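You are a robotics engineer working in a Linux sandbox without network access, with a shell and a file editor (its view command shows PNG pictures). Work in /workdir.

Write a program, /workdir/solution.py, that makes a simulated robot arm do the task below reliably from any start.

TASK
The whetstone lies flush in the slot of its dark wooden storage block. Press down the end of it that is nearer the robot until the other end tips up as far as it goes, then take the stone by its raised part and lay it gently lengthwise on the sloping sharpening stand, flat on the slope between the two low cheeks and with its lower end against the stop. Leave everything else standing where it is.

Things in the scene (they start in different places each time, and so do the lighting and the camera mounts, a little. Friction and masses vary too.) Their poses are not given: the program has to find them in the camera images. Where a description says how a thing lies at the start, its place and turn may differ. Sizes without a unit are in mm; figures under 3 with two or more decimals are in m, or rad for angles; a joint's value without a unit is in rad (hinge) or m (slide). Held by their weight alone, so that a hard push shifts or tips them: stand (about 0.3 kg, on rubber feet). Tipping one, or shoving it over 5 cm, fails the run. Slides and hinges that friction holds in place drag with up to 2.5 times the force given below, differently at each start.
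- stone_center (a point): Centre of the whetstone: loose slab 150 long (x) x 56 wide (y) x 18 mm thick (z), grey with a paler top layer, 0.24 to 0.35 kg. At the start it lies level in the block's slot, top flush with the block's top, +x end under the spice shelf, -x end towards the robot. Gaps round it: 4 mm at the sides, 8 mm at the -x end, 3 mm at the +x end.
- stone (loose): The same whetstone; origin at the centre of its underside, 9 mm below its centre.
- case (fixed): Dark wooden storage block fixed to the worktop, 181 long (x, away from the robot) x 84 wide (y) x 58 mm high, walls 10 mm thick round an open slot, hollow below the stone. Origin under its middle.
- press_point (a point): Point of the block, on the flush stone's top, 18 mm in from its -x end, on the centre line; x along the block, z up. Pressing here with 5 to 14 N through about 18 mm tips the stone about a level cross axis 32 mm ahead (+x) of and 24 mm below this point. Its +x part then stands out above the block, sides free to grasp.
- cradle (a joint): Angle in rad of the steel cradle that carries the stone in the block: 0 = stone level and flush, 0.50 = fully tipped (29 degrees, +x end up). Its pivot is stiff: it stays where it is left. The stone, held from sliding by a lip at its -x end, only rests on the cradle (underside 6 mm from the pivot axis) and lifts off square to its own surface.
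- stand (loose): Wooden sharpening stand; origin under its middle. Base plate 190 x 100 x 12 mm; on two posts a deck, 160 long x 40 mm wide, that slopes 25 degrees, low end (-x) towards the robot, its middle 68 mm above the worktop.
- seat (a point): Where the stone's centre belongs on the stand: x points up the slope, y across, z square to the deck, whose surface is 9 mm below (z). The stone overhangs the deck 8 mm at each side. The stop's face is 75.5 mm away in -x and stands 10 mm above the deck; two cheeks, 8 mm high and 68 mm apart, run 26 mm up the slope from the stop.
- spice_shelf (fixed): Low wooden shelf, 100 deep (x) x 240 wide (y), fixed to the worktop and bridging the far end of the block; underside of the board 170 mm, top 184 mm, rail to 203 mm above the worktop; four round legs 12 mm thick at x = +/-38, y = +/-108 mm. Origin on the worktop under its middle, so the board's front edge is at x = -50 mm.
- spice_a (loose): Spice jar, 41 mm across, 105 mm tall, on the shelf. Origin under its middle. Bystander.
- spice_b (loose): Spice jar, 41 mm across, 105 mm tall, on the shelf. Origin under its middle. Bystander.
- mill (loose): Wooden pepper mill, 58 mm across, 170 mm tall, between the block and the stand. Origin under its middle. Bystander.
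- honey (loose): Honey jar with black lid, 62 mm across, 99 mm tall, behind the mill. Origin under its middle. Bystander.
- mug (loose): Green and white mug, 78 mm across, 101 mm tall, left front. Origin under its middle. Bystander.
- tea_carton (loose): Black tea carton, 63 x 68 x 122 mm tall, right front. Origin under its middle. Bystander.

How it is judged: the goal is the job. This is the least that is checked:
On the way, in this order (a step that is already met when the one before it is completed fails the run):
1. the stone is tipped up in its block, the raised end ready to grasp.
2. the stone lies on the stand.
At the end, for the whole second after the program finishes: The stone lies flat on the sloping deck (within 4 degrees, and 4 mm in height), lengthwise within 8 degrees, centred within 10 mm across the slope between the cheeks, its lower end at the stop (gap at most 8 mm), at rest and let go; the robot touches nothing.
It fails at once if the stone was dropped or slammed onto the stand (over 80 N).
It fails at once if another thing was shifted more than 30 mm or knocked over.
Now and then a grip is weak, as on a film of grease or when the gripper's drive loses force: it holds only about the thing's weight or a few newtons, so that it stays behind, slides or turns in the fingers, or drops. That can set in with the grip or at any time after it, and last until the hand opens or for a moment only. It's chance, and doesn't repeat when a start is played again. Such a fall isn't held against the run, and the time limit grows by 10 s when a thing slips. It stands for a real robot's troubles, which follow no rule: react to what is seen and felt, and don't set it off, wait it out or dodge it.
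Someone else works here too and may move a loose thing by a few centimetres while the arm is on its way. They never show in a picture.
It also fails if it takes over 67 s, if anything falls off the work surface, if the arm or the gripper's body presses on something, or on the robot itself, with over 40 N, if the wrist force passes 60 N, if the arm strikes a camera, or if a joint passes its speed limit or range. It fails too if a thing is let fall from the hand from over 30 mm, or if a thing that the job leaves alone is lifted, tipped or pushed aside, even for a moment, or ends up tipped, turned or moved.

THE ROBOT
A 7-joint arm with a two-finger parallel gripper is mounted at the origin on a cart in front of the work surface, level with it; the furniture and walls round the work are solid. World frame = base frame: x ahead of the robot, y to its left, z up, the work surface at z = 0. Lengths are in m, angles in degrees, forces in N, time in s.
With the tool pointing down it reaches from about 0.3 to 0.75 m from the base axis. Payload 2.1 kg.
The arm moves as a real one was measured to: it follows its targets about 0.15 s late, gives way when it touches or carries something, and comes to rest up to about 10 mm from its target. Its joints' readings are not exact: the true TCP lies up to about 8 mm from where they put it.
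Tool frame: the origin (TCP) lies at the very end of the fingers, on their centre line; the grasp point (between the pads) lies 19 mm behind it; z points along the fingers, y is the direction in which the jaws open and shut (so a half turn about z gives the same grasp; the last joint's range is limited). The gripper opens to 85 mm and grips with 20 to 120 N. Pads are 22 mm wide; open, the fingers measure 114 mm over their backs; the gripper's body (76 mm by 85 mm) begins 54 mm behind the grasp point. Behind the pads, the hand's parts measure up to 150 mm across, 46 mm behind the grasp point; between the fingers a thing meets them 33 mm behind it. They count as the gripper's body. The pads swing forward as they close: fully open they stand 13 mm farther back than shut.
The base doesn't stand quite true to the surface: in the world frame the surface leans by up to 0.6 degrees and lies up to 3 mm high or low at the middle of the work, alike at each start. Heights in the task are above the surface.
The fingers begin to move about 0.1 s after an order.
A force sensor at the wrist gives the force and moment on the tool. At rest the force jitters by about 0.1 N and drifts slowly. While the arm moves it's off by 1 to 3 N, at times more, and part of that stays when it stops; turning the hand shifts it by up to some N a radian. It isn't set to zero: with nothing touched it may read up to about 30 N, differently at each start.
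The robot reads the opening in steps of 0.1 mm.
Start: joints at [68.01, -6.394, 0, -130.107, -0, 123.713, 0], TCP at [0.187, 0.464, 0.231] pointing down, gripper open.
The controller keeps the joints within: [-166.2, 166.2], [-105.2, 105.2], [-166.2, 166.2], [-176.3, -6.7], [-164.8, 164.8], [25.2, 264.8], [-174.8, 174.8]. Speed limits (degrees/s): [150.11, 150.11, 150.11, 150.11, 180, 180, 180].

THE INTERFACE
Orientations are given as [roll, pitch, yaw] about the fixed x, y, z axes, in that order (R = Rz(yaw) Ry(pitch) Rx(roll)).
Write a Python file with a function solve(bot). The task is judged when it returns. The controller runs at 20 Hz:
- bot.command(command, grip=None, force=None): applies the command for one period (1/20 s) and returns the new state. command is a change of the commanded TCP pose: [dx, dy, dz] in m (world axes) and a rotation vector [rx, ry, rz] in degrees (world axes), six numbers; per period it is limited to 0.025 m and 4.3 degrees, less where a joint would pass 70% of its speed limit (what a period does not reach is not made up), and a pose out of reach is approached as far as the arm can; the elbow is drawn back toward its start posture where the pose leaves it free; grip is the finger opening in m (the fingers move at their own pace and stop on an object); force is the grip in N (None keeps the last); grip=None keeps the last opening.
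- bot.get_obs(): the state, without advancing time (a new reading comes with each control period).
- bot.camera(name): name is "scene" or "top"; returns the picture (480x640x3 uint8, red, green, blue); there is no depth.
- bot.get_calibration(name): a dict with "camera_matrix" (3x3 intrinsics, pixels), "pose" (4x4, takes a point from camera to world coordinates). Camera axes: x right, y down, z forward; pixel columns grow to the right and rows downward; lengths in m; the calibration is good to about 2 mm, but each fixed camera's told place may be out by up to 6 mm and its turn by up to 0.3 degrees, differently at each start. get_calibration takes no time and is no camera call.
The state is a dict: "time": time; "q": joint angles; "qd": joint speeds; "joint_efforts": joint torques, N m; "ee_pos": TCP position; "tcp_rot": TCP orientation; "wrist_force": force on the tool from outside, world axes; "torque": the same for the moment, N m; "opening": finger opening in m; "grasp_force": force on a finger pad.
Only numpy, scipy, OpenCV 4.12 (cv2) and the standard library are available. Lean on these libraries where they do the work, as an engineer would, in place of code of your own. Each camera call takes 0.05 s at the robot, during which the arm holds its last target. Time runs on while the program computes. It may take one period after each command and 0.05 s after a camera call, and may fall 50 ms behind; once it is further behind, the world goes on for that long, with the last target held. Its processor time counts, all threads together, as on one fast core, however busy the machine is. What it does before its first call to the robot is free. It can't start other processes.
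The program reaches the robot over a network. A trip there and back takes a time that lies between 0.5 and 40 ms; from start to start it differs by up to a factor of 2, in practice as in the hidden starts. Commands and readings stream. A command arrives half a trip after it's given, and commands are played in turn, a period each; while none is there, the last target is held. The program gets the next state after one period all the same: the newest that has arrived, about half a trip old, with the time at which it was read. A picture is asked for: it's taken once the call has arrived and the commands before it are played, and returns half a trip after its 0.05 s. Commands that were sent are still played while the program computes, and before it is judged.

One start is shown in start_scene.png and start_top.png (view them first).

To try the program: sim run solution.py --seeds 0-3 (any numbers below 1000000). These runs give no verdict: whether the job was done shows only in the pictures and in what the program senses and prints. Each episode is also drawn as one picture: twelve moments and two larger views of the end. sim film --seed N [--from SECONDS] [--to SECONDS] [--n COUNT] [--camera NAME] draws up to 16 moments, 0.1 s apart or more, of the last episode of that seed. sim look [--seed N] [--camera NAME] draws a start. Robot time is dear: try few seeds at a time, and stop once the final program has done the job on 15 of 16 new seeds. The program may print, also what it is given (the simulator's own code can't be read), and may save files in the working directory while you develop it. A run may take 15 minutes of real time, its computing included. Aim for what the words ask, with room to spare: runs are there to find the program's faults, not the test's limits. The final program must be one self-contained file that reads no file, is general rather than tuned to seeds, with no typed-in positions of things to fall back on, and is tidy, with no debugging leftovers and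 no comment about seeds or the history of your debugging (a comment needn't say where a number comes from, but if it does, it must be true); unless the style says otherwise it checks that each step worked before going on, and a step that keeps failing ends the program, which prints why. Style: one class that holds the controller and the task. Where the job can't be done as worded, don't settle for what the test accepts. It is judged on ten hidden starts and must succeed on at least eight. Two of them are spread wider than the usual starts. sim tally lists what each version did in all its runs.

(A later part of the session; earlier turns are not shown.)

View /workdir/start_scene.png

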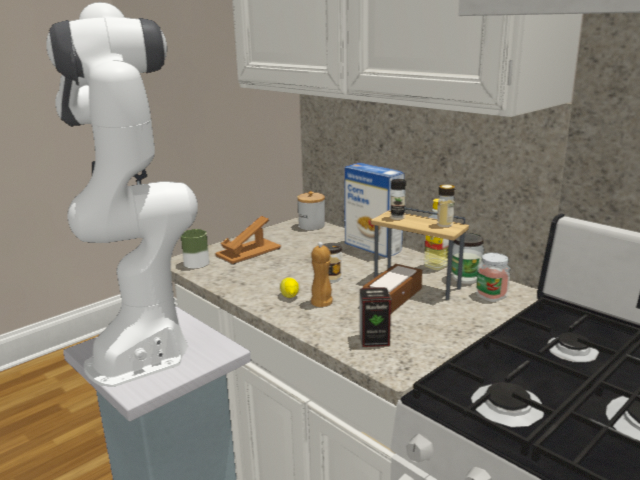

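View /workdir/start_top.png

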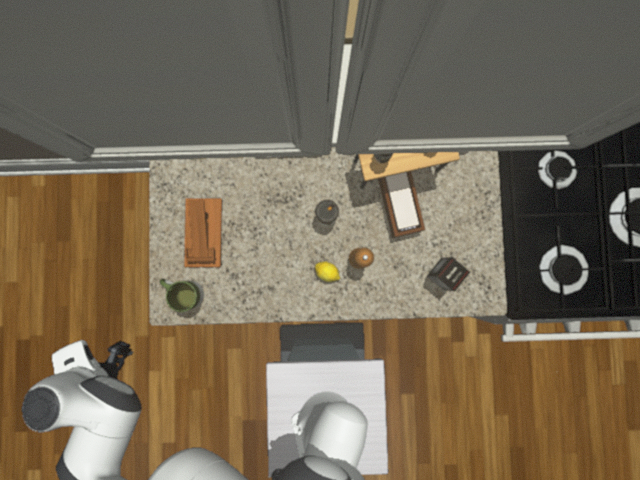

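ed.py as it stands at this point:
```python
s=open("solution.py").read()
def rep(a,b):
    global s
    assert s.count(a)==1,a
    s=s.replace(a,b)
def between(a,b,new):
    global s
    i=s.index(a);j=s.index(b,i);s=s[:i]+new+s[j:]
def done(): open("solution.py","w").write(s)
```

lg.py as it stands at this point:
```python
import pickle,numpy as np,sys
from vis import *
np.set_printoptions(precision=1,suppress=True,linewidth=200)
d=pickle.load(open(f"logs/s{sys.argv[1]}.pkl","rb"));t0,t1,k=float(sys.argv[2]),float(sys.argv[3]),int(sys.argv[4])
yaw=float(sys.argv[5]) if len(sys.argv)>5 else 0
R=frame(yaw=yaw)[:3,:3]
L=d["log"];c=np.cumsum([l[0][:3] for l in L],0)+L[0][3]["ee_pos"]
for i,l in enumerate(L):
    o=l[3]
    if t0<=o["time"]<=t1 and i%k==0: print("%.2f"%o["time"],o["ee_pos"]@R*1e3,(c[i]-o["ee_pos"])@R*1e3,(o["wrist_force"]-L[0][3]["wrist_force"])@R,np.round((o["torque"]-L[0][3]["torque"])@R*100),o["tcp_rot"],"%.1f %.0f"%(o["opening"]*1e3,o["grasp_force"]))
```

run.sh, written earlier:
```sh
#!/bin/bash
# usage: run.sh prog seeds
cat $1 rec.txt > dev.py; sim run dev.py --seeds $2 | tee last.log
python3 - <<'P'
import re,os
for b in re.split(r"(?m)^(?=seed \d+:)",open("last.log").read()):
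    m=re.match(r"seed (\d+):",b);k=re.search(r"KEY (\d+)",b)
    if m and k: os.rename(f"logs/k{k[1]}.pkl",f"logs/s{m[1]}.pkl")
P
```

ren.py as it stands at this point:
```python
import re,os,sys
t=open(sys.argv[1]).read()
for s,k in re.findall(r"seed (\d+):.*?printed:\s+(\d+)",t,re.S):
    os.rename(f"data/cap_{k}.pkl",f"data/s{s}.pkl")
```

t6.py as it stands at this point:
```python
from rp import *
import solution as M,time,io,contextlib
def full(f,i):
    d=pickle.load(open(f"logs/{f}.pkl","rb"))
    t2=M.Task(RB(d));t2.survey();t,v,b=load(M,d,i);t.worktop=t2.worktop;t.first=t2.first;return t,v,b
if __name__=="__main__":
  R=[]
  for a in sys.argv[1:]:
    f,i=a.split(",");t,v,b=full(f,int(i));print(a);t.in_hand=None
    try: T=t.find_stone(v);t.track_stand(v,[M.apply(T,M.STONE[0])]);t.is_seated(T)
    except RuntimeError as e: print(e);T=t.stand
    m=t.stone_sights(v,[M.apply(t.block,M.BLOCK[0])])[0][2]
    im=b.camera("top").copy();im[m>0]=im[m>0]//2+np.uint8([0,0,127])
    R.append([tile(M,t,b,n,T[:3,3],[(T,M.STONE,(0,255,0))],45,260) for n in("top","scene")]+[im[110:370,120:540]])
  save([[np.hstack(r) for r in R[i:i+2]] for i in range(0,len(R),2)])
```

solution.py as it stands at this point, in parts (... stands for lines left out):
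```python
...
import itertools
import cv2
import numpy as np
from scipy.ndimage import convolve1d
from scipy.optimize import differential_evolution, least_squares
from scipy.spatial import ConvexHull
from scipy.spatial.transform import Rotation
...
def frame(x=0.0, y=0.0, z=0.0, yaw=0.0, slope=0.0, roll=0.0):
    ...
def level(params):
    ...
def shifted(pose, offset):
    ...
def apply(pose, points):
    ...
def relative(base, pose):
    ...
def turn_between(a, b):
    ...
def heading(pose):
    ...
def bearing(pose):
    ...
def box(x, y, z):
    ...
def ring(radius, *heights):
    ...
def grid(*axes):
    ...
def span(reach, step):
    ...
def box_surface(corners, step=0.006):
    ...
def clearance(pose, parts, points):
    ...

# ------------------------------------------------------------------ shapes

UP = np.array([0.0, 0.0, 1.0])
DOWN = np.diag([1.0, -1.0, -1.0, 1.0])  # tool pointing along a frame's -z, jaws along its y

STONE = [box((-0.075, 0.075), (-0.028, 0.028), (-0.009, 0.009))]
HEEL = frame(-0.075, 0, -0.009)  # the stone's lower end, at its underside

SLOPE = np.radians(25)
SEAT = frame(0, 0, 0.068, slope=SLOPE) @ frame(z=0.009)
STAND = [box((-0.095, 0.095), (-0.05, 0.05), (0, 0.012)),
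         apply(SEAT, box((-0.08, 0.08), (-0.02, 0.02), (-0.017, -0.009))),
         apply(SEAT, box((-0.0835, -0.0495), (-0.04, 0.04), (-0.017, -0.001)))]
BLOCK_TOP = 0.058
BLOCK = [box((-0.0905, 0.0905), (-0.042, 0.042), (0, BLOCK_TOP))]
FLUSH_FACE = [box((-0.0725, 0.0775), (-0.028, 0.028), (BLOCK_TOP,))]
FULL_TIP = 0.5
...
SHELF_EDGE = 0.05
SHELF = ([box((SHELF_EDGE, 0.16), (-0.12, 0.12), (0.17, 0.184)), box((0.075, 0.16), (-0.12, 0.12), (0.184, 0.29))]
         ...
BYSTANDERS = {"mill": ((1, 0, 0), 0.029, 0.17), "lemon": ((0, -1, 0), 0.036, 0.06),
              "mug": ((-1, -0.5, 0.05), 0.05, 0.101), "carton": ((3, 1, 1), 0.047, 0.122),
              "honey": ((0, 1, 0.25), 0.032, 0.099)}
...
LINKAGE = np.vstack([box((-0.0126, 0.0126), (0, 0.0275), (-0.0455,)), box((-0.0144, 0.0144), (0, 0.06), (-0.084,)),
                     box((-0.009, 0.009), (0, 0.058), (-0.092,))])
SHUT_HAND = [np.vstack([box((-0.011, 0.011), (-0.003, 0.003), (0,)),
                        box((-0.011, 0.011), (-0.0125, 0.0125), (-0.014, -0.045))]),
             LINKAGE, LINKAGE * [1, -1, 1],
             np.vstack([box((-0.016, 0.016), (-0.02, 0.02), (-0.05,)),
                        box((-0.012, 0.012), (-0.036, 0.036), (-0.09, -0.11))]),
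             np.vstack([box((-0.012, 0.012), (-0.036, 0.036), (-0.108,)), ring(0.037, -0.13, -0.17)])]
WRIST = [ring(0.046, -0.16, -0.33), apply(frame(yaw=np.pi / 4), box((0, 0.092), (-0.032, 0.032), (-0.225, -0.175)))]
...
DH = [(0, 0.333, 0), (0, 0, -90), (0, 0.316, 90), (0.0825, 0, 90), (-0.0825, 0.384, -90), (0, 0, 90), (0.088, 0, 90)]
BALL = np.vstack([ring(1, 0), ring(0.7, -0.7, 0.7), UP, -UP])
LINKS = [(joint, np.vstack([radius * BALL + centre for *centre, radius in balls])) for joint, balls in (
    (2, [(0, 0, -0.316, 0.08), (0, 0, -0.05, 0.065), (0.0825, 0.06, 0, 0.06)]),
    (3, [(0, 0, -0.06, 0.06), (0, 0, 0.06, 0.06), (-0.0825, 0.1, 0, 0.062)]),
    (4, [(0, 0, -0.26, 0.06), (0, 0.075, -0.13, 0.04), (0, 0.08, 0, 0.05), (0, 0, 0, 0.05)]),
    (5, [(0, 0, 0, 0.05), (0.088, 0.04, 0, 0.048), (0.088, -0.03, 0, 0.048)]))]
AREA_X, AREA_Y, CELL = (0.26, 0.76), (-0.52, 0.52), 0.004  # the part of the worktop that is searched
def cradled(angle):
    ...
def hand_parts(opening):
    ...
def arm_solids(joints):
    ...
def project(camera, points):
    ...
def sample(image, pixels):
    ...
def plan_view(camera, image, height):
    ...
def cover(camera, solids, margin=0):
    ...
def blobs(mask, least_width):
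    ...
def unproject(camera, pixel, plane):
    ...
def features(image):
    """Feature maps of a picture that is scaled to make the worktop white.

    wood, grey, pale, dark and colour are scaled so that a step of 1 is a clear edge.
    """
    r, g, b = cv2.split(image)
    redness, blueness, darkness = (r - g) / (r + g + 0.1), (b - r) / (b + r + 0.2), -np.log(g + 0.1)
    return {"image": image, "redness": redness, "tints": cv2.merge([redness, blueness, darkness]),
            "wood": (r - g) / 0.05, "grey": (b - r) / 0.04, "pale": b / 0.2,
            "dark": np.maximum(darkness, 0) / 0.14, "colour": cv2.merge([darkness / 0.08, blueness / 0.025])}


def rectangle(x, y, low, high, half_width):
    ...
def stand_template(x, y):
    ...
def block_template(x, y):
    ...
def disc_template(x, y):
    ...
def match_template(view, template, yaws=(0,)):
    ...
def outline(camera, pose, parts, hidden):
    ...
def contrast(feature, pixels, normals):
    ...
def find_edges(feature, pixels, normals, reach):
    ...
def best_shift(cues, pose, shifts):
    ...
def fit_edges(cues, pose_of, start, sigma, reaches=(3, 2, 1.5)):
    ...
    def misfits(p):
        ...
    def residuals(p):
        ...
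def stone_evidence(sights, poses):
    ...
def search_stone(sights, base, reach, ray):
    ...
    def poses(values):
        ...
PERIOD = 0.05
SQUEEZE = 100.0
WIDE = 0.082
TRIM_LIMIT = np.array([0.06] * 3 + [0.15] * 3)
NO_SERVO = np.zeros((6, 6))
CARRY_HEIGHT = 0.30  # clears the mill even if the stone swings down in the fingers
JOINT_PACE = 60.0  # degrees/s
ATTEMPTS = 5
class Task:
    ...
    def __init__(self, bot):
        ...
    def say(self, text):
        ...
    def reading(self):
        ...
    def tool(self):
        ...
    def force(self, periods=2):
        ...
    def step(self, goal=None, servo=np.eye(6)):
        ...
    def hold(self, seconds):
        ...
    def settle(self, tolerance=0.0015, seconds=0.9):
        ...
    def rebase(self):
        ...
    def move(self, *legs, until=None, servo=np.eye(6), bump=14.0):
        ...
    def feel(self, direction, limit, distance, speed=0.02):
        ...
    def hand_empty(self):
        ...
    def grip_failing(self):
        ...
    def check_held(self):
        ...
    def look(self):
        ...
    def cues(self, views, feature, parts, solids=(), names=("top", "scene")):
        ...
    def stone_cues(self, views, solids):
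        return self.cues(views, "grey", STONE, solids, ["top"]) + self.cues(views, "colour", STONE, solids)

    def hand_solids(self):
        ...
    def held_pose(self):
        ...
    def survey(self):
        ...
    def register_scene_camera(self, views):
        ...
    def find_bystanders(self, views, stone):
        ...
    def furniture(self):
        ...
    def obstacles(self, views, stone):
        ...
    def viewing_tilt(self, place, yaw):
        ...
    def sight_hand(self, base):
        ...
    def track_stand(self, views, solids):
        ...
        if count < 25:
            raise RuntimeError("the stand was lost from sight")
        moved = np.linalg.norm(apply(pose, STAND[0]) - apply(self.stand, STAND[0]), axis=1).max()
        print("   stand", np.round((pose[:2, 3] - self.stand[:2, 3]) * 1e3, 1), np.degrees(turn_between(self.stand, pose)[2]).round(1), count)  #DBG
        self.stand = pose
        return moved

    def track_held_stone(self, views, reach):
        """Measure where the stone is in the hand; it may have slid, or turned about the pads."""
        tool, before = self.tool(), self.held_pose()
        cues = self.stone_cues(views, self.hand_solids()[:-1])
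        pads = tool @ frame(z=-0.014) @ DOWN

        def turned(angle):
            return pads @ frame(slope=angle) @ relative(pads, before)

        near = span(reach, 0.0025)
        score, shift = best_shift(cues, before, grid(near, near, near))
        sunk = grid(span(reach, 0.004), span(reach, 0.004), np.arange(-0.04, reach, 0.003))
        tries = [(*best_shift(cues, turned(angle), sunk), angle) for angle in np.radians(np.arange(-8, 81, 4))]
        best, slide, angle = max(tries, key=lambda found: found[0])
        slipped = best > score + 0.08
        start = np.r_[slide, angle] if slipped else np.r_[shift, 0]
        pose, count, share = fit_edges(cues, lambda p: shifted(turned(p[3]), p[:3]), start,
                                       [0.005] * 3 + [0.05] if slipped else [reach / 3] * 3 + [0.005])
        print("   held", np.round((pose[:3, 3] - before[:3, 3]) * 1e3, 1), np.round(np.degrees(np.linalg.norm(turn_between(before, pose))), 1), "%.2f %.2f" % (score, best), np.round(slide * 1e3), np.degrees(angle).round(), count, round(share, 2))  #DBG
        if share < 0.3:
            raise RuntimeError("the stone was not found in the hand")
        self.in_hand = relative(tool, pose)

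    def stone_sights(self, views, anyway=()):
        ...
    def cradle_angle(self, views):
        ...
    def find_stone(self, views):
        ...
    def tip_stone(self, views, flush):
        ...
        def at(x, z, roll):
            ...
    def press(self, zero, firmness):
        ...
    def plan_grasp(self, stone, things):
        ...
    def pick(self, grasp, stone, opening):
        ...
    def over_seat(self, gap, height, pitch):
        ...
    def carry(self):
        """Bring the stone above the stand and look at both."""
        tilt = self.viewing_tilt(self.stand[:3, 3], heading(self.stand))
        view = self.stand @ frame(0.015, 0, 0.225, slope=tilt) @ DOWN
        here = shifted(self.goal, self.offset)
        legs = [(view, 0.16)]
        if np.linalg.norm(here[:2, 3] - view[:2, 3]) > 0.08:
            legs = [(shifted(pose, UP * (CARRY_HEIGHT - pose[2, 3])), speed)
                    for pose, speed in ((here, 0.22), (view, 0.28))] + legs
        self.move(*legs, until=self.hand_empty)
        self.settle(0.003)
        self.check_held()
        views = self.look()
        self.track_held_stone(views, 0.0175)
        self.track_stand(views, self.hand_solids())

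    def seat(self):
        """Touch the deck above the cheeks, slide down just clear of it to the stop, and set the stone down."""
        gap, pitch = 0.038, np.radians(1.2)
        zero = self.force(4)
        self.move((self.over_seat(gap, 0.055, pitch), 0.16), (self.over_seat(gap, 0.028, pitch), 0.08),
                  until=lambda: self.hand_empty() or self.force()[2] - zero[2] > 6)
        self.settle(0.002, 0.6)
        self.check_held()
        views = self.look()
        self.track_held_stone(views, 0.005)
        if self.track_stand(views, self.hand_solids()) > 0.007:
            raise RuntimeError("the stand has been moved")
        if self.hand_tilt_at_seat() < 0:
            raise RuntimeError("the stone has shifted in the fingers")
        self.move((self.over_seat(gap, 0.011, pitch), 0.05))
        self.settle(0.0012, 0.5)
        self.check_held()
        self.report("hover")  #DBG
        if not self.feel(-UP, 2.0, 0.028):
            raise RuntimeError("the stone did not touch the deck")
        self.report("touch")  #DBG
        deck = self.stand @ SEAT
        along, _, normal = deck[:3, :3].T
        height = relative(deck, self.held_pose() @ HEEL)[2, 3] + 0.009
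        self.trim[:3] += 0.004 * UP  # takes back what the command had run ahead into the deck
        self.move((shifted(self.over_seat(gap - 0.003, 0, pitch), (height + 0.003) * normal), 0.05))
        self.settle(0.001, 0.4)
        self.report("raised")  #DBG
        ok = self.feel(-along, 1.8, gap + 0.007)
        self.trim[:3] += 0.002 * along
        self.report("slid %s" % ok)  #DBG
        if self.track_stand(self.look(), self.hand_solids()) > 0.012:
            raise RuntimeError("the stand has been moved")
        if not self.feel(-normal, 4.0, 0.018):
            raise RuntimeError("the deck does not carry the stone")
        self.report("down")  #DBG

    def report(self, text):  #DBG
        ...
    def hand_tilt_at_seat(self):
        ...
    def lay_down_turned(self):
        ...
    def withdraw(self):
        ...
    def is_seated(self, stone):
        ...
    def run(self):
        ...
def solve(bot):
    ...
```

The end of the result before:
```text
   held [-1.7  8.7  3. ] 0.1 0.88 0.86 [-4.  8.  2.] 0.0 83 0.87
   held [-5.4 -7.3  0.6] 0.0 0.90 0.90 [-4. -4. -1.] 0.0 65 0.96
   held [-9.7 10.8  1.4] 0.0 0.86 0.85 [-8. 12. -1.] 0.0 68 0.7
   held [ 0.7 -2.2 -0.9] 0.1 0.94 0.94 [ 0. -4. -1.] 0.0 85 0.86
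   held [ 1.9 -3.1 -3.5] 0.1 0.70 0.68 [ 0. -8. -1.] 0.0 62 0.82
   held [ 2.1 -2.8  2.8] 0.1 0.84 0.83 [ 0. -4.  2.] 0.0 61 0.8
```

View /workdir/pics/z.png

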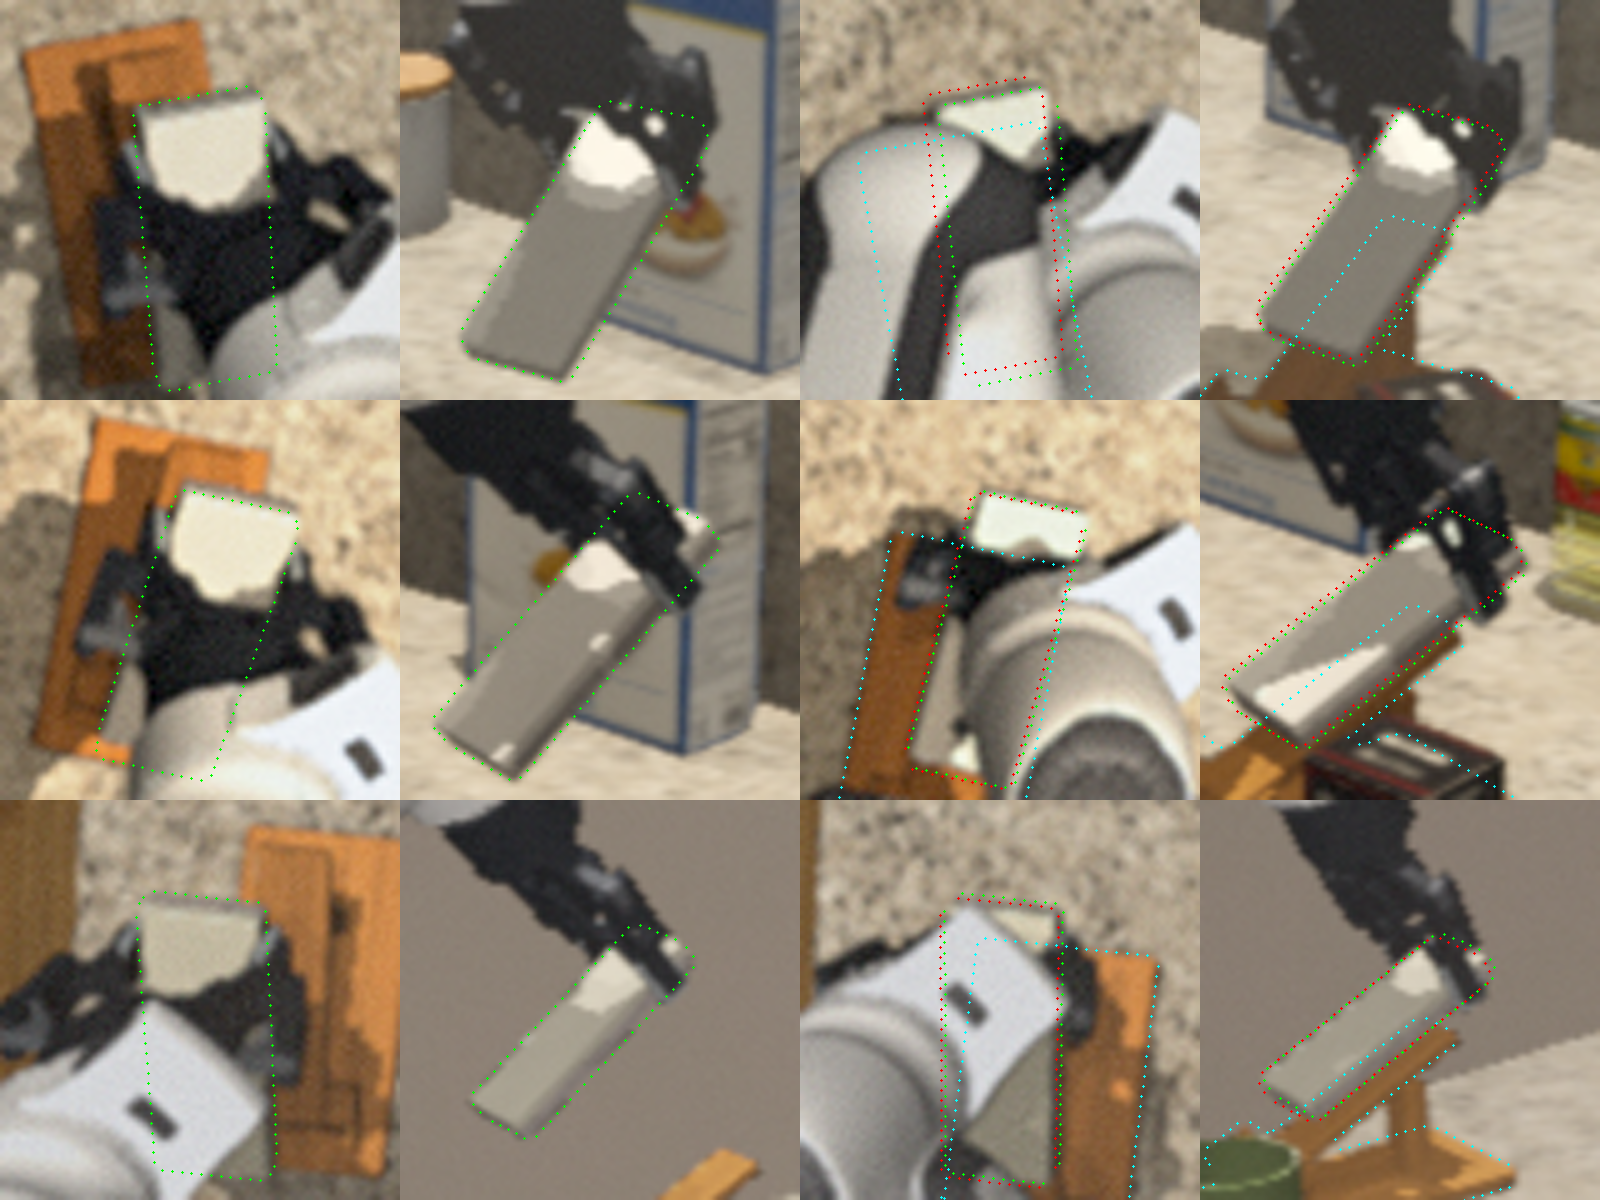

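```bash
cd /workdir; python3 - <<'E'
from ed import *
rep('''HEEL = frame(''','''PALE_LAYER = [box((-0.075, 0.075), (-0.028, 0.028), (0.005, 0.009))]
HEEL = frame(''')
rep('''        return self.cues(views, "grey", STONE, solids, ["top"]) + self.cues(views, "colour", STONE, solids)''',
'''        """The stone's silhouette and, lest it be taken for that, the edge of its pale top."""
        return (self.cues(views, "grey", STONE, solids, ["top"]) + self.cues(views, "pale", PALE_LAYER, solids, ["top"])
                + self.cues(views, "colour", STONE, solids, ["scene"])
                + self.cues(views, "colour", PALE_LAYER, solids, ["scene"]))''')
rep('''"grey": (b - r) / 0.04''','''"grey": np.maximum(blueness, -0.1) / 0.018''')
rep('''[reach / 3] * 3 + [0.005])''','''[reach / 3] * 3 + [0.005], (1.5, 1.5, 1))''')
done()
E
cat > t9.py <<'E'
from t6 import *
import re
txt=open("last.log").read()
for blk in re.split(r"(?m)^(?=seed \d+: ran)",txt)[1:]:
    f="s"+re.match(r"seed (\d+)",blk)[1];td=float(re.search(r"([\d.]+) s  down",blk)[1]);ts=float(re.search(r"([\d.]+) s  slid",blk)[1])
    k=[i for i,x in enumerate(times(f)) if x<ts-1][-1];fin=[i for i,x in enumerate(times(f)) if x>td+1][0]
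    d=pickle.load(open(f"logs/{f}.pkl","rb"));o=min((l[3] for l in d["log"]),key=lambda o:abs(o["time"]-ts))
    with contextlib.redirect_stdout(io.StringIO()) as so:
        t,v,b=full(f,k-1);t.track_held_stone(v,.0175);i1=t.in_hand
        t,v,b=full(f,k);t.in_hand=i1;t.track_held_stone(v,.005);i2=t.in_hand;t.track_stand(v,t.hand_solids());S=t.stand@M.SEAT;t.state=o;tool=t.tool()
        t,v,b=full(f,fin);t.in_hand=None;T=t.find_stone(v);t.track_stand(v,[M.apply(T,M.STONE[0])]);t.is_seated(T)
    h=lambda i:M.relative(S,tool@i@M.HEEL)[:3,3]*1e3+[75.5,0,9]
    L=so.getvalue().splitlines()
    print(f,"insp",h(i1),"hover",h(i2),L[-1],"|",L[0][-30:],"|",L[1][-30:])
E
python3 t9.py
```

```text
s0 insp [ 2.4 -0.5  2.9] hover [ 1.2 -1.3  1.7]    seated? [0.7 0.6 0. ] [75.2 -2.  -0.1] 0.0 |  [  4.   0. -10.] -4.0 95 0.89 | 0.81 [ 0.  0. -4.] 0.0 80 0.78
s1 insp [-0.3 -1.2  2.1] hover [0.9 0.  0.2]    seated? [ 1.2 -0.8 -0.5] [75.7 -0.9 -0.3] 0.1 | 3 0.73 [0. 8. 2.] 0.0 108 0.73 | .82 [ 0.  0. -1.] 0.0 124 0.89
s2 insp [-0.1 -0.   3.6] hover [-0.6  0.6  3.5]    seated? [0.8 0.  0.1] [75.3 -2.2  0.2] 0.2 | .80 [ 0.  0. -1.] 0.0 101 0.89 | .89 [ 0.  0. -1.] 0.0 115 0.86
s3 insp [0.3 1.9 0. ] hover [0.7 0.3 1.6]    seated? [ 1.6 -0.7  0.8] [76.1  2.7  0.5] 0.1 | 0.73 [ 0.  8. -1.] 0.0 96 0.77 | 0.86 [ 0.  0. -1.] 0.0 92 0.82
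s4 insp [-0.3  3.6  2.8] hover [-1.6  2.8  1.7]    seated? [ 0.6  0.3 -0.4] [75.1 -0.7 -0.3] 0.2 | .69 [ 4. -4. -7.] -4.0 87 0.77 | 0.82 [ 0.  0. -4.] 0.0 73 0.81
s5 insp [-1.5  2.6  3.2] hover [-0.7 -0.2  3.6]    seated? [ 0.4 -0.   0.7] [74.9  1.9  0.1] 0.3 |  0.73 [-8.  8.  2.] 0.0 99 0.7 | .88 [ 0. -4.  2.] 0.0 137 0.94
s6 insp [-1.5  1.4  0. ] hover [-0.1  0.7  0. ]    seated? [ 0.8  0.8 -0.9] [75.3 -1.8 -0.7] 0.2 | 0.68 [ 0. -8. -1.] 0.0 89 0.84 | 0.76 [ 0. -4.  2.] 0.0 101 0.9
s7 insp [0.2 7.  3.4] hover [-2.3  2.5  4.4]    seated? [-0.2  7.2 -0.3] [74.3  6.4 -0.3] 0.2 | 0.74 [-4.  8.  2.] 0.0 120 0.9 | 0.89 [ 0. -4.  2.] 4.0 83 0.77
```

```bash
cd /workdir; python3 - <<'E'
from ed import *
rep('''    def track_held_stone(self, views, reach):
        """Measure where the stone is in the hand; it may have slid, or turned about the pads."""''','''    def track_held_stone(self, views, reach, trust):
        """Measure where the stone is in the hand; it may have slid, or turned about the pads.

        If it has not, its place is corrected by the share `trust` of an error of up to `reach`.
        """''')
rep('''        self.in_hand = relative(tool, pose)
''','''        self.in_hand = relative(tool, pose if slipped else shifted(before, trust * (pose - before)[:3, 3]))
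''')
rep("self.track_held_stone(views, 0.0175)","self.track_held_stone(views, reach=0.0175, trust=1.0)")
rep("self.track_held_stone(views, 0.005)","self.track_held_stone(views, reach=0.005, trust=0.5)")
done()
s=open("rec.txt").read()
s=s.replace('''    def command(s,c,grip=None,force=None):
''','''    t0=None;over=False;zero=0
    def command(s,c,grip=None,force=None):
        inj=globals().get("INJECT",{}).get("%05d"%(abs(s.b.get_calibration("top")["pose"][0,3])*1e8%1e5)) if "INJECT" in globals() else None
        if inj and s.log and not s.over:
            o=s.log[-1][3]
            if s.t0 is None and o["grasp_force"]>80 and o["opening"]>.045: s.t0=o["time"]
            if s.t0 is not None and o["time"]>s.t0+inj[0]:
                s.zero=s.zero+1 if o["grasp_force"]<.1 else 0
                if o["time"]>s.t0+inj[0]+inj[1] or grip>.06 or s.zero>4: s.over=True;print("   [injection %.1f-%.1f]"%(s.t0+inj[0],o["time"]))
                else: grip,force=inj[2],20
''')
open("rec.txt","w").write(s)
E
cat > inj.sh <<'E'
#!/bin/bash
(cat solution.py; echo "INJECT=$1") > inj.py; ./run.sh inj.py $2 | grep -v "picture:" | cut -c1-170
E
chmod +x inj.sh; ./inj.sh '{"65226":(0.3,99,.0558),"41092":(1.6,99,.0558),"79496":(4.2,99,.0558),"02541":(5.6,.2,.0558)}' 0-3
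```

```text
seed 0: ran (49.48 s, 3.29 s of it while the program computed)
  peaks (forces smoothed over 0.04 s; joint_speed as a share of its limit): {'wrist_N': 26.79, 'joint_speed': 0.68}
  printed:
       hand [-2.3  1.9  1.3] 0.77
       roll 0.0
       touch z -4.5
       press [-70.1   0.6  39.2] 16.5 [ 0.   2.4 26. ]
       cradle 8 8 7 11 12 12 12 14 15 17 19 21 23 29 38 47 51 53 51
     13.0 s  pressed; the stone is tipped by 30 degrees
       felt 28.6
       grasp room 0.00964905981698285
     18.2 s  the grip gave way on lifting
       [injection 17.6-18.2]
       in cradle 0.76 [-3.  1.  0.]
       option 0.009 0.55 [ 442. -189.    9.] [-5.  0.  0.]
       option 0.067 0.59 [ 442. -184.   67.] [-8.  0.  0.]
       option 0.06 0.72 [ 445. -185.   32.] [-12.  24. -13.]
          (no)
       stand [0.  0.1] 0.1 187
       seated? [ -96.3 -422.9   21.5] [ -24.1 -446.6   31.4] 5.7
       grasp room 0.012785889574933948
     30.0 s  holding the stone
       held [ 4.9 -0.7 -1.8] 0.1 0.76 0.76 [ 4.  0. -4.] 0.0 83 0.81
       stand [-0.3  0.4] 0.1 141
       held [-0.  -4.7  2.2] 0.1 0.85 0.82 [ 0. -4. -4.] -4.0 86 0.86
       stand [ 0.2 -0. ] 0.0 96
     38.6 s  hover [43.8 -0.2  8.4] [-0.2 -1.8  0.1]
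     39.6 s  touch [39.7 -0.5 -1. ] [-0.2 -1.6  0.1]
     40.4 s  raised [36.3  2.6  0.7] [ 0.2 -1.1 -0.2]
     42.3 s  slid True [ 0.3 -0.4  1. ] [-0.2 -1.7 -0. ]
       stand [-0.5  0.2] -0.0 96
     43.5 s  down [ 0.1 -2.2 -1.4] [-0.1 -1.8  0.1]
       in cradle 0.24 [-0. -4.  0.]
       option 0.009 0.51 [497. 273.   9.] [-169.    0.    0.]
       option 0.067 0.63 [488. 261.  67.] [-170.    0.    0.]
          (no)
       option 0.076 0.94 [494. 260.  76.] [-174.   25.   -0.]
       option 0.06 0.97 [492. 259.  78.] [-173.   24.    2.]
       option 0.009 0.33 [ 454. -195.    9.] [-10.   0.   0.]
          (no)
       option 0.067 0.4 [ 418. -184.   67.] [-7.  0.  0.]
       option 0.06 0.5 [ 432. -189.   21.] [ -1. -44.  -2.]
          (no)
       stand [-0.2 -0.5] 0.2 141
       seated? [ 0.7 -1.7  0.5] [75.2 -2.8  0.4] 0.1
     47.3 s  done: the stone lies on the stand against the stop
    KEY 65226
seed 1: ran (37.54 s, 2.35 s of it while the program computed)
  peaks (forces smoothed over 0.04 s; joint_speed as a share of its limit): {'wrist_N': 25.29, 'joint_speed': 0.68}
  printed:
       hand [-9.   4.  -4.6] 0.65
       roll 6.000000000000001
       touch z -3.0
       press [-68.3   0.5  38.2] 14.5 [ 0.6 -2.  24.4]
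       cradle 22 22 20 19 19 18 18 16 17 21 28 36 45 52 55 55 56 56 55
     11.0 s  pressed; the stone is tipped by 30 degrees
       felt 28.6
       grasp room 0.009588658386092588
     17.2 s  holding the stone
       held [-1.3  7.5  3.8] 0.0 0.73 0.73 [0. 8. 2.] 0.0 108 0.72
       stand [-0.8 -0.9] 0.3 151
       held [ 1.1  0.5 -0.5] 0.1 0.81 0.81 [ 0.  0. -1.] 0.0 123 0.88
       stand [-0.1  0. ] 0.3 88
     26.2 s  hover [43.1  1.6  7.2] [ 0.3 -1.6 -0. ]
     27.3 s  touch [35.9 -0.4 -3.4] [ 0.  -1.2 -0.1]
     28.1 s  raised [39.4 -1.9 -1.9] [-0.4 -1.7  0.1]
     30.3 s  slid True [ 0.5  0.5 -2.1] [ 0.4 -1.8  0. ]
       stand [0.6 0.1] -0.3 110
     31.5 s  down [ 0.1  2.7 -5.8] [ 0.1 -1.8  0.1]
       [injection 16.8-31.5]
       in cradle 0.28 [4. 4. 0.]
       option 0.009 0.49 [ 501. -272.    9.] [-9.  0.  0.]
       option 0.067 0.57 [ 498. -261.   67.] [-7.  0.  0.]
          (no)
       option 0.076 0.84 [ 498. -258.   77.] [ -4. -25.   1.]
       option 0.06 0.85 [ 497. -259.   77.] [ -3. -26.  -2.]
       option 0.009 0.26 [425. 331.   9.] [-163.    0.    0.]
          (no)
       option 0.067 0.43 [425. 315.  67.] [-160.    0.    0.]
       option 0.06 0.53 [429. 320.  40.] [-173.   26.   34.]
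          (no)
       stand [0.3 0.7] -0.4 132
       seated? [ 1.2  0.6 -0. ] [75.7  0.2 -0.3] 0.1
     35.5 s  done: the stone lies on the stand against the stop
    KEY 41092
seed 2: ran (44.78 s, 3.08 s of it while the program computed)
  peaks (forces smoothed over 0.04 s; joint_speed as a share of its limit): {'wrist_N': 25.61, 'joint_speed': 0.68}; upsets: ['stand was moved 19 mm at 25.4 s']
  printed:
       hand [-1.5  2.5  0.5] 0.75
       roll 0.0
       touch z -3.6
       press [-68.6   0.9  39.8] 12.8 [ 4.   0.7 24.2]
       cradle 19 14 12 10 12 11 11 10 11 14 19 25 30 35 44 50 51 50 49
     13.3 s  pressed; the stone is tipped by 29 degrees
       felt 28.6
       grasp room 0.009649059816982877
     19.7 s  holding the stone
       held [ 1.7 -2.  -2. ] 0.1 0.80 0.80 [ 0. -4. -1.] 0.0 93 0.85
       stand [0.3 0.7] -0.2 147
       held [ 1.  -1.3  0.4] 0.0 0.85 0.86 [ 0. -4.  2.] 0.0 114 0.86
       stand [17.3 -9.1] -0.0 129
     27.0 s  the stand has been moved
       held [-0.1 -0.7  0.4] 0.1 0.80 0.80 [ 0.  0. -1.] 0.0 91 0.85
       stand [-0.4 -0.1] 0.1 152
       held [ 0.2  0.4 -1.1] 0.1 0.88 0.88 [ 0.  0. -1.] 0.0 115 0.88
       stand [0.5 0.1] 0.0 116
     33.4 s  hover [43.5 -1.   8.2] [-0.1 -1.7  0.1]
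     34.4 s  touch [35.9 -1.6 -1.3] [-0.1 -0.9  0. ]
     35.2 s  raised [36.1  2.4  0. ] [ 0.4 -0.9 -0. ]
     37.5 s  slid True [-0.7 -0.1  0.3] [-0.1 -1.8  0.1]
       stand [-0.6  0.4] 0.1 107
     38.5 s  down [ 0.3 -1.4 -3.1] [-0.1 -1.7 -0.7]
       [injection 21.8-38.5]
       in cradle 0.28 [-2. -2. -0.]
       option 0.009 0.49 [523. 339.   9.] [-7.  0.  0.]
       option 0.067 0.65 [515. 326.  67.] [-8.  0.  0.]
          (no)
       option 0.076 0.96 [515. 325.  76.] [-15. -25.   1.]
       option 0.06 0.97 [515. 322.  79.] [-13. -25.  -3.]
       option 0.009 0.31 [ 436. -234.    9.] [-22.   0.   0.]
          (no)
       option 0.067 0.4 [ 431. -225.   67.] [-19.   0.   0.]
       option 0.06 0.54 [ 454. -231.   13.] [-10. -51.  34.]
          (no)
       stand [ 0.1 -0.3] 0.2 127
       seated? [1.3 0.2 0.4] [75.7 -4.1  0.4] 0.2
     42.6 s  done: the stone lies on the stand against the stop
    KEY 79496
seed 3: ran (37.13 s, 2.42 s of it while the program computed)
  peaks (forces smoothed over 0.04 s; joint_speed as a share of its limit): {'wrist_N': 28.75, 'joint_speed': 0.63}; upsets: ['stand was moved 25 mm at 20.3 s']
  printed:
       hand [-6.7 -6.8 -3.2] 0.77
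       roll 0.0
       touch z -2.8
       press [-68.8   1.2  40.4] 18.7 [ 0.  -2.1 28.2]
       cradle 24 23 22 22 21 22 22 21 22 22 24 28 34 42 49 52 55 57 57
     11.3 s  pressed; the stone is tipped by 31 degrees
       felt 28.6
       grasp room 0.009649059816982932
     17.6 s  holding the stone
       [injection 21.1-21.4]
       held [ 2.1  2.9 -7.5] 4.4 0.62 0.71 [ 0.  4. -7.] 4.0 98 0.77
       stand [-13.3  20.6] 0.1 146
       held [-2.5 -1.6 -0.3] 0.2 0.81 0.87 [-4.  0.  2.] 4.0 87 0.77
       stand [0.  1.4] 0.9 67
     26.3 s  hover [41.3 -0.1 12.5] [ 0.2 -1.3  0.3]
     27.1 s  touch [39.  -0.1  1.6] [-0.1 -1.1 -0. ]
     27.9 s  raised [39.  -0.3  1.7] [-0.  -1.2 -0.1]
     30.1 s  slid True [-0.6  0.3  4.8] [-0.1 -1.5 -0. ]
       stand [-0.5 -0.6] -0.8 85
     31.4 s  down [-1.3 -0.5  1.4] [ 0.3 -1.5  1.1]
       in cradle 0.28 [ 1.  4. -0.]
       option 0.009 0.5 [ 499. -200.    9.] [-12.   0.   0.]
       option 0.067 0.65 [ 496. -193.   67.] [-8.  0.  0.]
          (no)
       option 0.076 0.94 [ 496. -190.   76.] [ -9. -25.  -0.]
       option 0.06 0.96 [ 495. -191.   78.] [ -8. -25.  -4.]
       option 0.009 0.21 [418. 181.   9.] [-167.    0.    0.]
          (no)
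       option 0.067 0.41 [408. 183.  67.] [-166.    0.    0.]
       option 0.06 0.48 [417. 190.  39.] [-174.   24.   33.]
          (no)
       stand [-0.6  0.1] 0.1 147
       seated? [ 1.6 -1.1  0.6] [76.1  1.6  0.4] 0.2
     35.3 s  done: the stone lies on the stand against the stop
    KEY 02541
4 run
```

```bash
cd /workdir; python3 lg.py 1 16.6 19 4 0; python3 lg.py 3 20.9 21.8 1 0;python3 lg.py 0 17.4 18.6 2 0;  ./inj.sh '{"41092":(1.6,99,.0562),"79496":(4.2,99,.0562),"02541":(5.6,.25,.0561),"58774":(7.2,99,.0561)}' 1-4
```

```text
16.64 [496.7 329.1 129.3] [-16.8 -10.4  13.1] [-1.3 -0.3 -2.9] [-5. 82. -3.] [-179.4  -28.8   14.6] 54.1 105
16.84 [483.4 323.3 134.7] [-11.3  -7.9  24.2] [-1.5 -0.3 -4.5] [-10.  91.  -4.] [-179.7  -28.3   14.7] 54.1 105
17.04 [478.5 321.7 153.6] [-8.2 -7.1 26.9] [-1.9 -0.3 -4. ] [-7. 88. -4.] [-179.8  -28.7   14.5] 55.9 20
17.24 [476.7 320.4 177.7] [-7.3 -6.3  8.3] [-1.5 -0.4 -2.9] [-1. 78. -3.] [180.  -29.   14.5] 55.9 20
17.44 [472.4 317.3 181.3] [-2.4 -2.7 11.1] [-2.  -0.4 -3.3] [-7. 88. -4.] [179.8 -28.5  14.7] 55.9 20
17.64 [472.8 318.  185.2] [-1.1 -2.1 34.1] [-2.4 -0.4 -5. ] [-10.  93.  -4.] [-179.9  -28.3   14.7] 55.9 20
17.84 [478.4 320.6 216.1] [-6.4 -4.7 44.2] [-1.2  0.4 -4. ] [-6. 86. -4.] [-179.7  -28.9   14.5] 55.9 20
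18.04 [480.8 318.4 262.9] [ -8.7 -12.2  33.2] [-1.3  1.  -3.1] [-1. 82. -1.] [-180.   -29.4   14.4] 55.9 20
18.24 [478.2 305.3 297.2] [ -4.2 -32.7  15.6] [-2.   1.4 -2. ] [ 7. 92.  3.] [179.6 -29.3  14.2] 55.9 20
18.44 [483.5 268.2 309.9] [ -5.3 -47.1   4.8] [-1.5  1.6 -1.5] [15. 77.  3.] [178.9 -29.   13.2] 55.9 20
18.64 [487.9 208.2 306.2] [ -5.6 -41.6   8.3] [-1.6 -0.7 -3. ] [ 1. 83. -4.] [178.2 -28.4  11.4] 55.9 20
18.84 [488.  151.6 305.6] [ -1.3 -39.4   9.1] [-2.2  0.7 -2.9] [ 6. 86. -3.] [178.2 -28.5   9.7] 55.9 20
20.94 [ 537.6 -208.1  231.8] [ 6.6 -3.8  6.6] [ 0.4 -0.5 -3.1] [ 26. 125.   2.] [-179.9  -39.    -9.6] 54.3 106
20.99 [ 538.3 -208.5  230.9] [ 5.6 -3.5  7.5] [-0.  -0.4 -3.2] [ 27. 124.   3.] [-179.9  -39.2   -9.6] 54.3 106
21.04 [ 538.8 -208.8  230.5] [ 4.7 -3.2  8. ] [-0.2 -0.3 -3.2] [ 27. 122.   5.] [-179.9  -39.4   -9.6] 54.3 106
21.09 [ 539.1 -209.2  230.4] [ 3.9 -2.8  8.2] [-0.2 -0.8 -3.2] [ 26. 123.   3.] [-179.9  -39.5   -9.5] 54.3 106
21.14 [ 539.3 -209.5  230.3] [ 3.3 -2.4  8.3] [ 0.1 -0.5 -3. ] [ 24. 123.   3.] [-180.   -39.6   -9.5] 54.3 106
21.19 [ 539.2 -209.8  230.3] [ 2.8 -2.1  8.4] [ 0.  -0.4 -3. ] [ 26. 124.   3.] [-180.   -39.6   -9.5] 54.3 106
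21.24 [ 539.1 -210.   230.3] [ 2.3 -1.8  8.6] [-0.2 -0.5 -2.8] [ 25. 125.   3.] [180.  -39.7  -9.5] 54.3 106
21.29 [ 539.  -210.1  230.2] [ 2.  -1.5  8.8] [-0.2 -0.6 -2.8] [ 26. 123.   4.] [180.  -39.7  -9.5] 54.3 106
21.34 [ 538.8 -210.1  230. ] [ 1.7 -1.3  9.1] [-0.3 -0.5 -2.9] [ 27. 126.   4.] [-180.   -39.7   -9.5] 55.7 19
21.39 [ 538.7 -210.   229.8] [ 1.3 -1.3  9.4] [-0.2 -0.8 -2.8] [ 21. 124.   1.] [-180.   -39.6   -9.6] 55.9 10
21.44 [ 538.7 -209.5  229.6] [ 0.9 -1.5  9.7] [-0.2 -0.5 -3. ] [ 25. 127.   4.] [-179.9  -39.6   -9.6] 55.9 10
21.49 [ 538.7 -209.   229.7] [ 0.5 -2.   9.9] [ 0.2 -0.4 -2.9] [ 27. 122.   4.] [-179.9  -39.6   -9.6] 55.9 10
21.54 [ 538.6 -208.4  229.8] [ 0.1 -2.5  9.9] [ 0.3 -0.6 -3.6] [ 26. 117.   4.] [-179.9  -39.6   -9.6] 54.3 108
21.59 [ 538.5 -208.1  230.1] [-0.2 -2.9  9.8] [-0.1 -0.6 -3. ] [ 26. 125.   5.] [-179.9  -39.6   -9.6] 54.3 107
21.64 [ 538.2 -207.9  230.3] [-0.4 -3.2  9.7] [ 0.  -0.5 -3. ] [ 28. 123.   3.] [-179.9  -39.7   -9.7] 54.3 107
21.69 [ 537.9 -208.   230.6] [-0.4 -3.2  9.6] [ 0.1 -0.4 -2.7] [ 26. 124.   5.] [-179.9  -39.7   -9.7] 54.3 107
21.74 [ 537.5 -208.2  230.8] [-0.4 -3.1  9.4] [ 0.2 -0.6 -2.9] [ 27. 123.   5.] [-180.   -39.7   -9.7] 54.3 107
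21.79 [ 537.1 -208.6  231.1] [-0.2 -2.9  9.2] [ 0.1 -0.6 -3. ] [ 25. 125.   4.] [180.  -39.7  -9.7] 54.3 107
17.47 [ 487.3 -185.4   63.6] [ 2.3 -2.5  3.2] [-1.  -1.1  6.2] [  8. 121.  18.] [-179.4  -28.7   -3.7] 54.4 105
17.57 [ 487.2 -185.4   63.6] [ 1.7 -2.5  5. ] [-1.1 -1.   5.9] [  4. 125.  16.] [-179.4  -28.7   -3.8] 54.4 105
17.67 [ 487.2 -185.5   63.6] [ 1.  -2.5  8.2] [ 0.2 -1.7  3.7] [ -4. 121.  13.] [-179.4  -28.7   -3.8] 54.4 104
17.77 [ 487.2 -185.5   63.7] [ 0.4 -2.4 13. ] [ 1.2 -2.2  0.4] [ -8. 115.   9.] [-179.5  -28.7   -3.7] 55.7 19
17.87 [ 487.3 -185.6   64.2] [-0.3 -2.3 12.8] [ 0.8 -1.4 -1.9] [  5. 139.  14.] [-179.7  -28.7   -3.6] 55.9 10
17.97 [ 487.9 -185.7   65.5] [-1.6 -2.2 11.9] [ 1.6 -1.6 -2. ] [ -1. 118.  14.] [-179.9  -28.7   -3.2] 55.9 10
18.07 [ 488.3 -185.8   66.6] [-2.9 -2.  10.1] [ 1.6 -1.5 -2.1] [  0. 118.  13.] [179.9 -28.8  -3.2] 55.9 10
18.17 [ 488.1 -185.9   66.8] [-3.6 -1.8  9.3] [ 1.7 -1.8 -2.3] [ -0. 117.  14.] [179.9 -28.8  -3.2] 55.9 10
18.27 [ 487.1 -185.9   66.1] [-3.  -1.7 10.1] [ 1.6 -1.9 -2.5] [ -0. 119.  13.] [179.9 -28.7  -3.3] 55.9 10
18.37 [ 486.3 -186.    65.7] [-2.2 -1.6 10.5] [ 1.4 -1.9  1. ] [-2. 93. 14.] [179.9 -28.6  -3.3] 59.3 0
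18.47 [ 487.  -186.5   67.6] [-2.9 -1.1  8.6] [ 1.6 -1.9  0.9] [-3. 88. 13.] [179.8 -28.8  -3.3] 73.0 0
18.57 [ 487.9 -186.6   69.5] [-3.8 -1.   6.7] [ 1.4 -1.7  1.4] [-2. 89. 12.] [179.8 -29.   -3.4] 73.9 0
seed 1: stopped at 67.00 s: out of time (67.0 s, 4.61 s of it while the program computed)
  peaks (forces smoothed over 0.04 s; joint_speed as a share of its limit): {'wrist_N': 25.72, 'joint_speed': 0.62}
  printed:
       hand [-9.1  3.8 -4.5] 0.67
       roll 6.000000000000001
       touch z -3.2
       press [-68.5   0.6  38.2] 14.4 [ 0.1 -2.  24.7]
       cradle 22 22 20 20 19 18 18 16 16 21 28 35 45 52 55 55 55 56 55
     11.3 s  pressed; the stone is tipped by 30 degrees
       felt 28.6
       grasp room 0.009588658386092588
     17.6 s  holding the stone
       [injection 17.2-17.8]
     19.0 s  the stone slipped out of the fingers
       in cradle 0.67 [ 5. -1.  0.]
       option 0.009 0.49 [458. 334.   9.] [-164.    0.    0.]
       option 0.067 0.81 [453. 320.  67.] [-163.    0.    0.]
       option 0.06 0.84 [454. 321.  65.] [-166.    7.   15.]
       stand [ 0.1 -0.2] 0.5 195
       seated? [-51.4 552.   48.6] [  1.6 600.9 -11.3] 25.0
       grasp room 0.0035839836099074637
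     28.9 s  holding the stone
       held [6.7 1.1 1.3] 12.2 0.56 0.65 [ 8.  0. -1.] 12.0 111 0.65
       stand [-0.7 -0.9] -0.4 135
       held [-3.1  0.8 -3.6] 0.1 0.73 0.73 [  0.   0. -10.] 8.0 102 0.73
       stand [-0.2  0.3] 0.5 78
     38.6 s  hover [41.2  1.3 12. ] [ 0.  -1.3  0.1]
     39.2 s  touch [40.5 -0.2  3.4] [-0.  -1.2 -0. ]
     40.1 s  raised [37.3 -3.5  3. ] [-0.1 -1.1 -0. ]
     40.9 s  slid True [24.9  0.9  6.9] [-0.2 -1.5 -0.4]
       stand [0.  0.2] -0.2 71
     42.2 s  down [25.   0.9  2.8] [ 0.  -1.4  0.4]
       in cradle 0.28 [9. 3. 0.]
       option 0.009 0.49 [ 522. -271.    9.] [-11.   0.   0.]
       option 0.067 0.61 [ 518. -260.   67.] [-11.   0.   0.]
          (no)
       option 0.076 0.88 [ 517. -256.   86.] [ -7. -25.   2.]
       option 0.06 0.9 [ 515. -256.   87.] [ -7. -25.  -4.]
       option 0.009 0.25 [429. 332.   9.] [-162.    0.    0.]
          (no)
       option 0.067 0.37 [455. 323.  67.] [-163.    0.    0.]
       option 0.06 0.57 [432. 310.  53.] [-150.   -7.   34.]
          (no)
       stand [-0.2  0.8] -0.1 130
       seated? [23.2  8.  -0. ] [97.4 -1.7  0.2] 0.1
       grasp room 0.017368913719815825
       hand [-12.8  10.6   0. ] 0.67
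     55.9 s  holding the stone
       held [-1.8 -2.1  0.1] 0.0 0.74 0.73 [ 0. -4.  2.] 0.0 87 0.7
       stand [-0.9 -1.2] 0.5 127
       held [ 0.1 -1.7  0.3] 0.1 0.82 0.80 [ 0. -4. -4.] -4.0 103 0.89
       stand [-0.   0.5] 0.3 76
     61.5 s  hover [43.  -0.4  7.4] [-0.1 -1.4 -0.1]
     62.3 s  touch [38.2  1.4  0.3] [ 0.1 -1.3 -0.4]
     63.1 s  raised [36.5 -2.7  0.8] [-0.1 -1.3  0.5]
     65.2 s  slid True [0.1 0.1 3.8] [-0.1 -1.6 -0. ]
       stand [-1.   0.8] -0.8 79
     66.4 s  down [-0.3 -0.1  0.1] [ 0.4 -1.1  1.2]
seed 2: ran (57.23 s, 3.04 s of it while the program computed)
  peaks (forces smoothed over 0.04 s; joint_speed as a share of its limit): {'wrist_N': 25.38, 'joint_speed': 0.68}
  printed:
       hand [-1.6  2.6  0.6] 0.74
       roll 0.0
       touch z -3.7
       press [-69.6   1.   39.5] 12.6 [ 3.7  0.7 24.1]
       cradle 19 13 11 11 11 11 10 10 13 17 21 28 31 35 44 50 51 50 49
     13.3 s  pressed; the stone is tipped by 29 degrees
       felt 28.6
       grasp room 0.009649059816982877
     19.7 s  holding the stone
       [injection 21.8-22.6]
     23.7 s  the stone slipped out of the fingers
       in cradle 0.28 [ 2. -1. -0.]
       option 0.009 0.79 [363. 258.   9.] [-82.   0.   0.]
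       option 0.067 0.49 [363. 247.  67.] [-82.   0.   0.]
       option 0.06 0.81 [363. 258.  11.] [-81.   6.  -3.]
          (no)
       option 0.009 0.31 [ 436. -234.    9.] [-23.   0.   0.]
          (no)
       option 0.067 0.41 [ 432. -225.   67.] [-18.   0.   0.]
       option 0.06 0.54 [ 454. -231.   13.] [-10. -51.  34.]
          (no)
       stand [1.9 2.2] -0.1 193
       seated? [-85.8 -35.2   1.4] [-110.6 -174.3  -22.4] 25.0
       grasp room -0.0006824357406486348
       hand [-1.5 -3.7 -3.5] 0.89
     38.0 s  holding the stone
       held [ 0.6 -0.1 -9.7] 0.2 0.69 0.73 [ 0.  4. -7.] 4.0 81 0.67
       stand [0.4 0.5] -0.0 156
       held [ 5.2 -1.1  1. ] 0.2 0.82 0.85 [0. 0. 2.] 4.0 60 0.68
       stand [ 0. -0.] 0.1 103
     46.6 s  hover [43.5 -0.8  8.9] [-0.1 -1.1  0.4]
     47.5 s  touch [37.4 -0.5  0.4] [ 0.1 -1.2 -0.2]
     48.2 s  raised [35.6  2.4  0.5] [ 0.2 -1.3 -0.1]
     50.3 s  slid True [-0.2  1.4  4. ] [ 0.2 -1.2 -0.3]
       stand [-0.3  0.3] 0.1 91
     51.6 s  down [ 0.7 -1.1 -2.5] [-0.2 -1.6 -0.4]
       in cradle 0.28 [ 2. -1. -0.]
       option 0.009 0.49 [506. 352.   9.] [-5.  0.  0.]
       option 0.067 0.66 [501. 338.  67.] [-5.  0.  0.]
          (no)
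       option 0.076 0.95 [501. 336.  76.] [-13. -25.  -0.]
       option 0.06 0.97 [500. 335.  78.] [-12. -27.  -4.]
       option 0.009 0.31 [ 436. -235.    9.] [-23.   0.   0.]
          (no)
       option 0.067 0.4 [ 432. -225.   67.] [-19.   0.   0.]
       option 0.06 0.49 [ 451. -228.   22.] [ -1. -44. -21.]
          (no)
       stand [-0.1 -0.3] 0.1 134
       seated? [ 1.2 -2.   0.1] [75.7 -0.6  0.4] 0.2
     55.4 s  done: the stone lies on the stand against the stop
    KEY 79496
seed 3: ran (41.0 s, 2.48 s of it while the program computed)
  peaks (forces smoothed over 0.04 s; joint_speed as a share of its limit): {'wrist_N': 28.75, 'joint_speed': 0.63}; upsets: ['stand was moved 25 mm at 20.2 s']
  printed:
       hand [-6.7 -6.8 -3.2] 0.77
       roll 0.0
       touch z -2.8
       press [-68.8   1.2  40.4] 18.7 [ 0.  -2.1 28.2]
       cradle 24 23 22 22 21 22 22 21 22 22 24 28 34 42 49 52 55 57 57
     11.3 s  pressed; the stone is tipped by 31 degrees
       felt 28.6
       grasp room 0.009649059816982932
     17.6 s  holding the stone
       [injection 21.1-21.4]
       held [ 35.1   0.7 -21.7] 50.7 0.45 0.78 [ 8.  8. -7.] 52.0 84 0.83
       stand [-13.3  20.7] 0.2 148
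     22.0 s  the stone has turned in the fingers
     25.4 s  heel [28.4 -2.1  3.1] [ -0.3 -65.5   0. ]
     26.8 s  the hand met something unexpected
     27.6 s  the hand met something unexpected
       held [ 0.9  6.7 -3.8] 0.0 0.66 0.67 [ 0.  0. -1.] -4.0 65 0.57
       stand [ 6.2 -0.4] 0.1 141
     29.4 s  the stone has turned in the fingers
     33.0 s  heel [25.5 -1.7 -2.3] [ -0.3 -65.1  -0. ]
     33.4 s  the hand met something unexpected
     34.2 s  the hand met something unexpected
       held [ 4.8  3.5 -1.5] 0.1 0.65 0.64 [ 0. -8.  5.] -4.0 65 0.56
       stand [ 2.7 -0.2] 0.6 133
     35.7 s  the stone has turned in the fingers
     39.2 s  heel [24.  -0.9 -5.1] [ -0.1 -64.    0.1]
     39.7 s  the hand met something unexpected
     39.7 s  giving up: the stone is not on the stand after 5 attempts
    KEY 02541
seed 4: ran (33.32 s, 2.06 s of it while the program computed)
  peaks (forces smoothed over 0.04 s; joint_speed as a share of its limit): {'wrist_N': 26.39, 'joint_speed': 0.48}
  printed:
       hand [-12.    3.4   0.6] 0.76
       roll 0.0
       touch z -4.3
       press [-69.5   0.3  38.5] 10.0 [ 2.9  0.7 24.7]
       cradle 12 12 12 12 12 13 14 15 16 19 20 22 25 31 43 53 54 55 54
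     14.2 s  pressed; the stone is tipped by 30 degrees
       felt 28.6
       grasp room 0.009649059816982877
     20.1 s  holding the stone
       held [ 3.8 -1.3 -3.8] 0.1 0.67 0.68 [ 4. -4. -7.] -4.0 88 0.78
       stand [-0.6  1. ] -0.0 112
       [injection 25.2-26.2]
     27.0 s  the stone slipped out of the fingers
       in cradle 0.26 [ 0. -4. -0.]
       option 0.009 0.5 [580. 192.   9.] [-7.  0.  0.]
       option 0.067 0.63 [572. 184.  67.] [-7.  0.  0.]
          (no)
       option 0.076 0.92 [570. 184.  76.] [-10. -25.  -0.]
       option 0.06 0.94 [570. 183.  77.] [ -9. -23.  -5.]
       option 0.009 0.27 [ 538. -205.    9.] [-15.   0.   0.]
          (no)
       option 0.067 0.38 [ 535. -199.   67.] [-12.   0.   0.]
       option 0.06 0.48 [ 542. -185.   37.] [-16. -21. -33.]
          (no)
       stand [-0.4 -0.8] 0.1 134
       seated? [ 1.  -3.6  0.2] [75.5 -3.4  0.3] 0.1
     31.2 s  done: the stone lies on the stand against the stop
    KEY 58774
4 run
```

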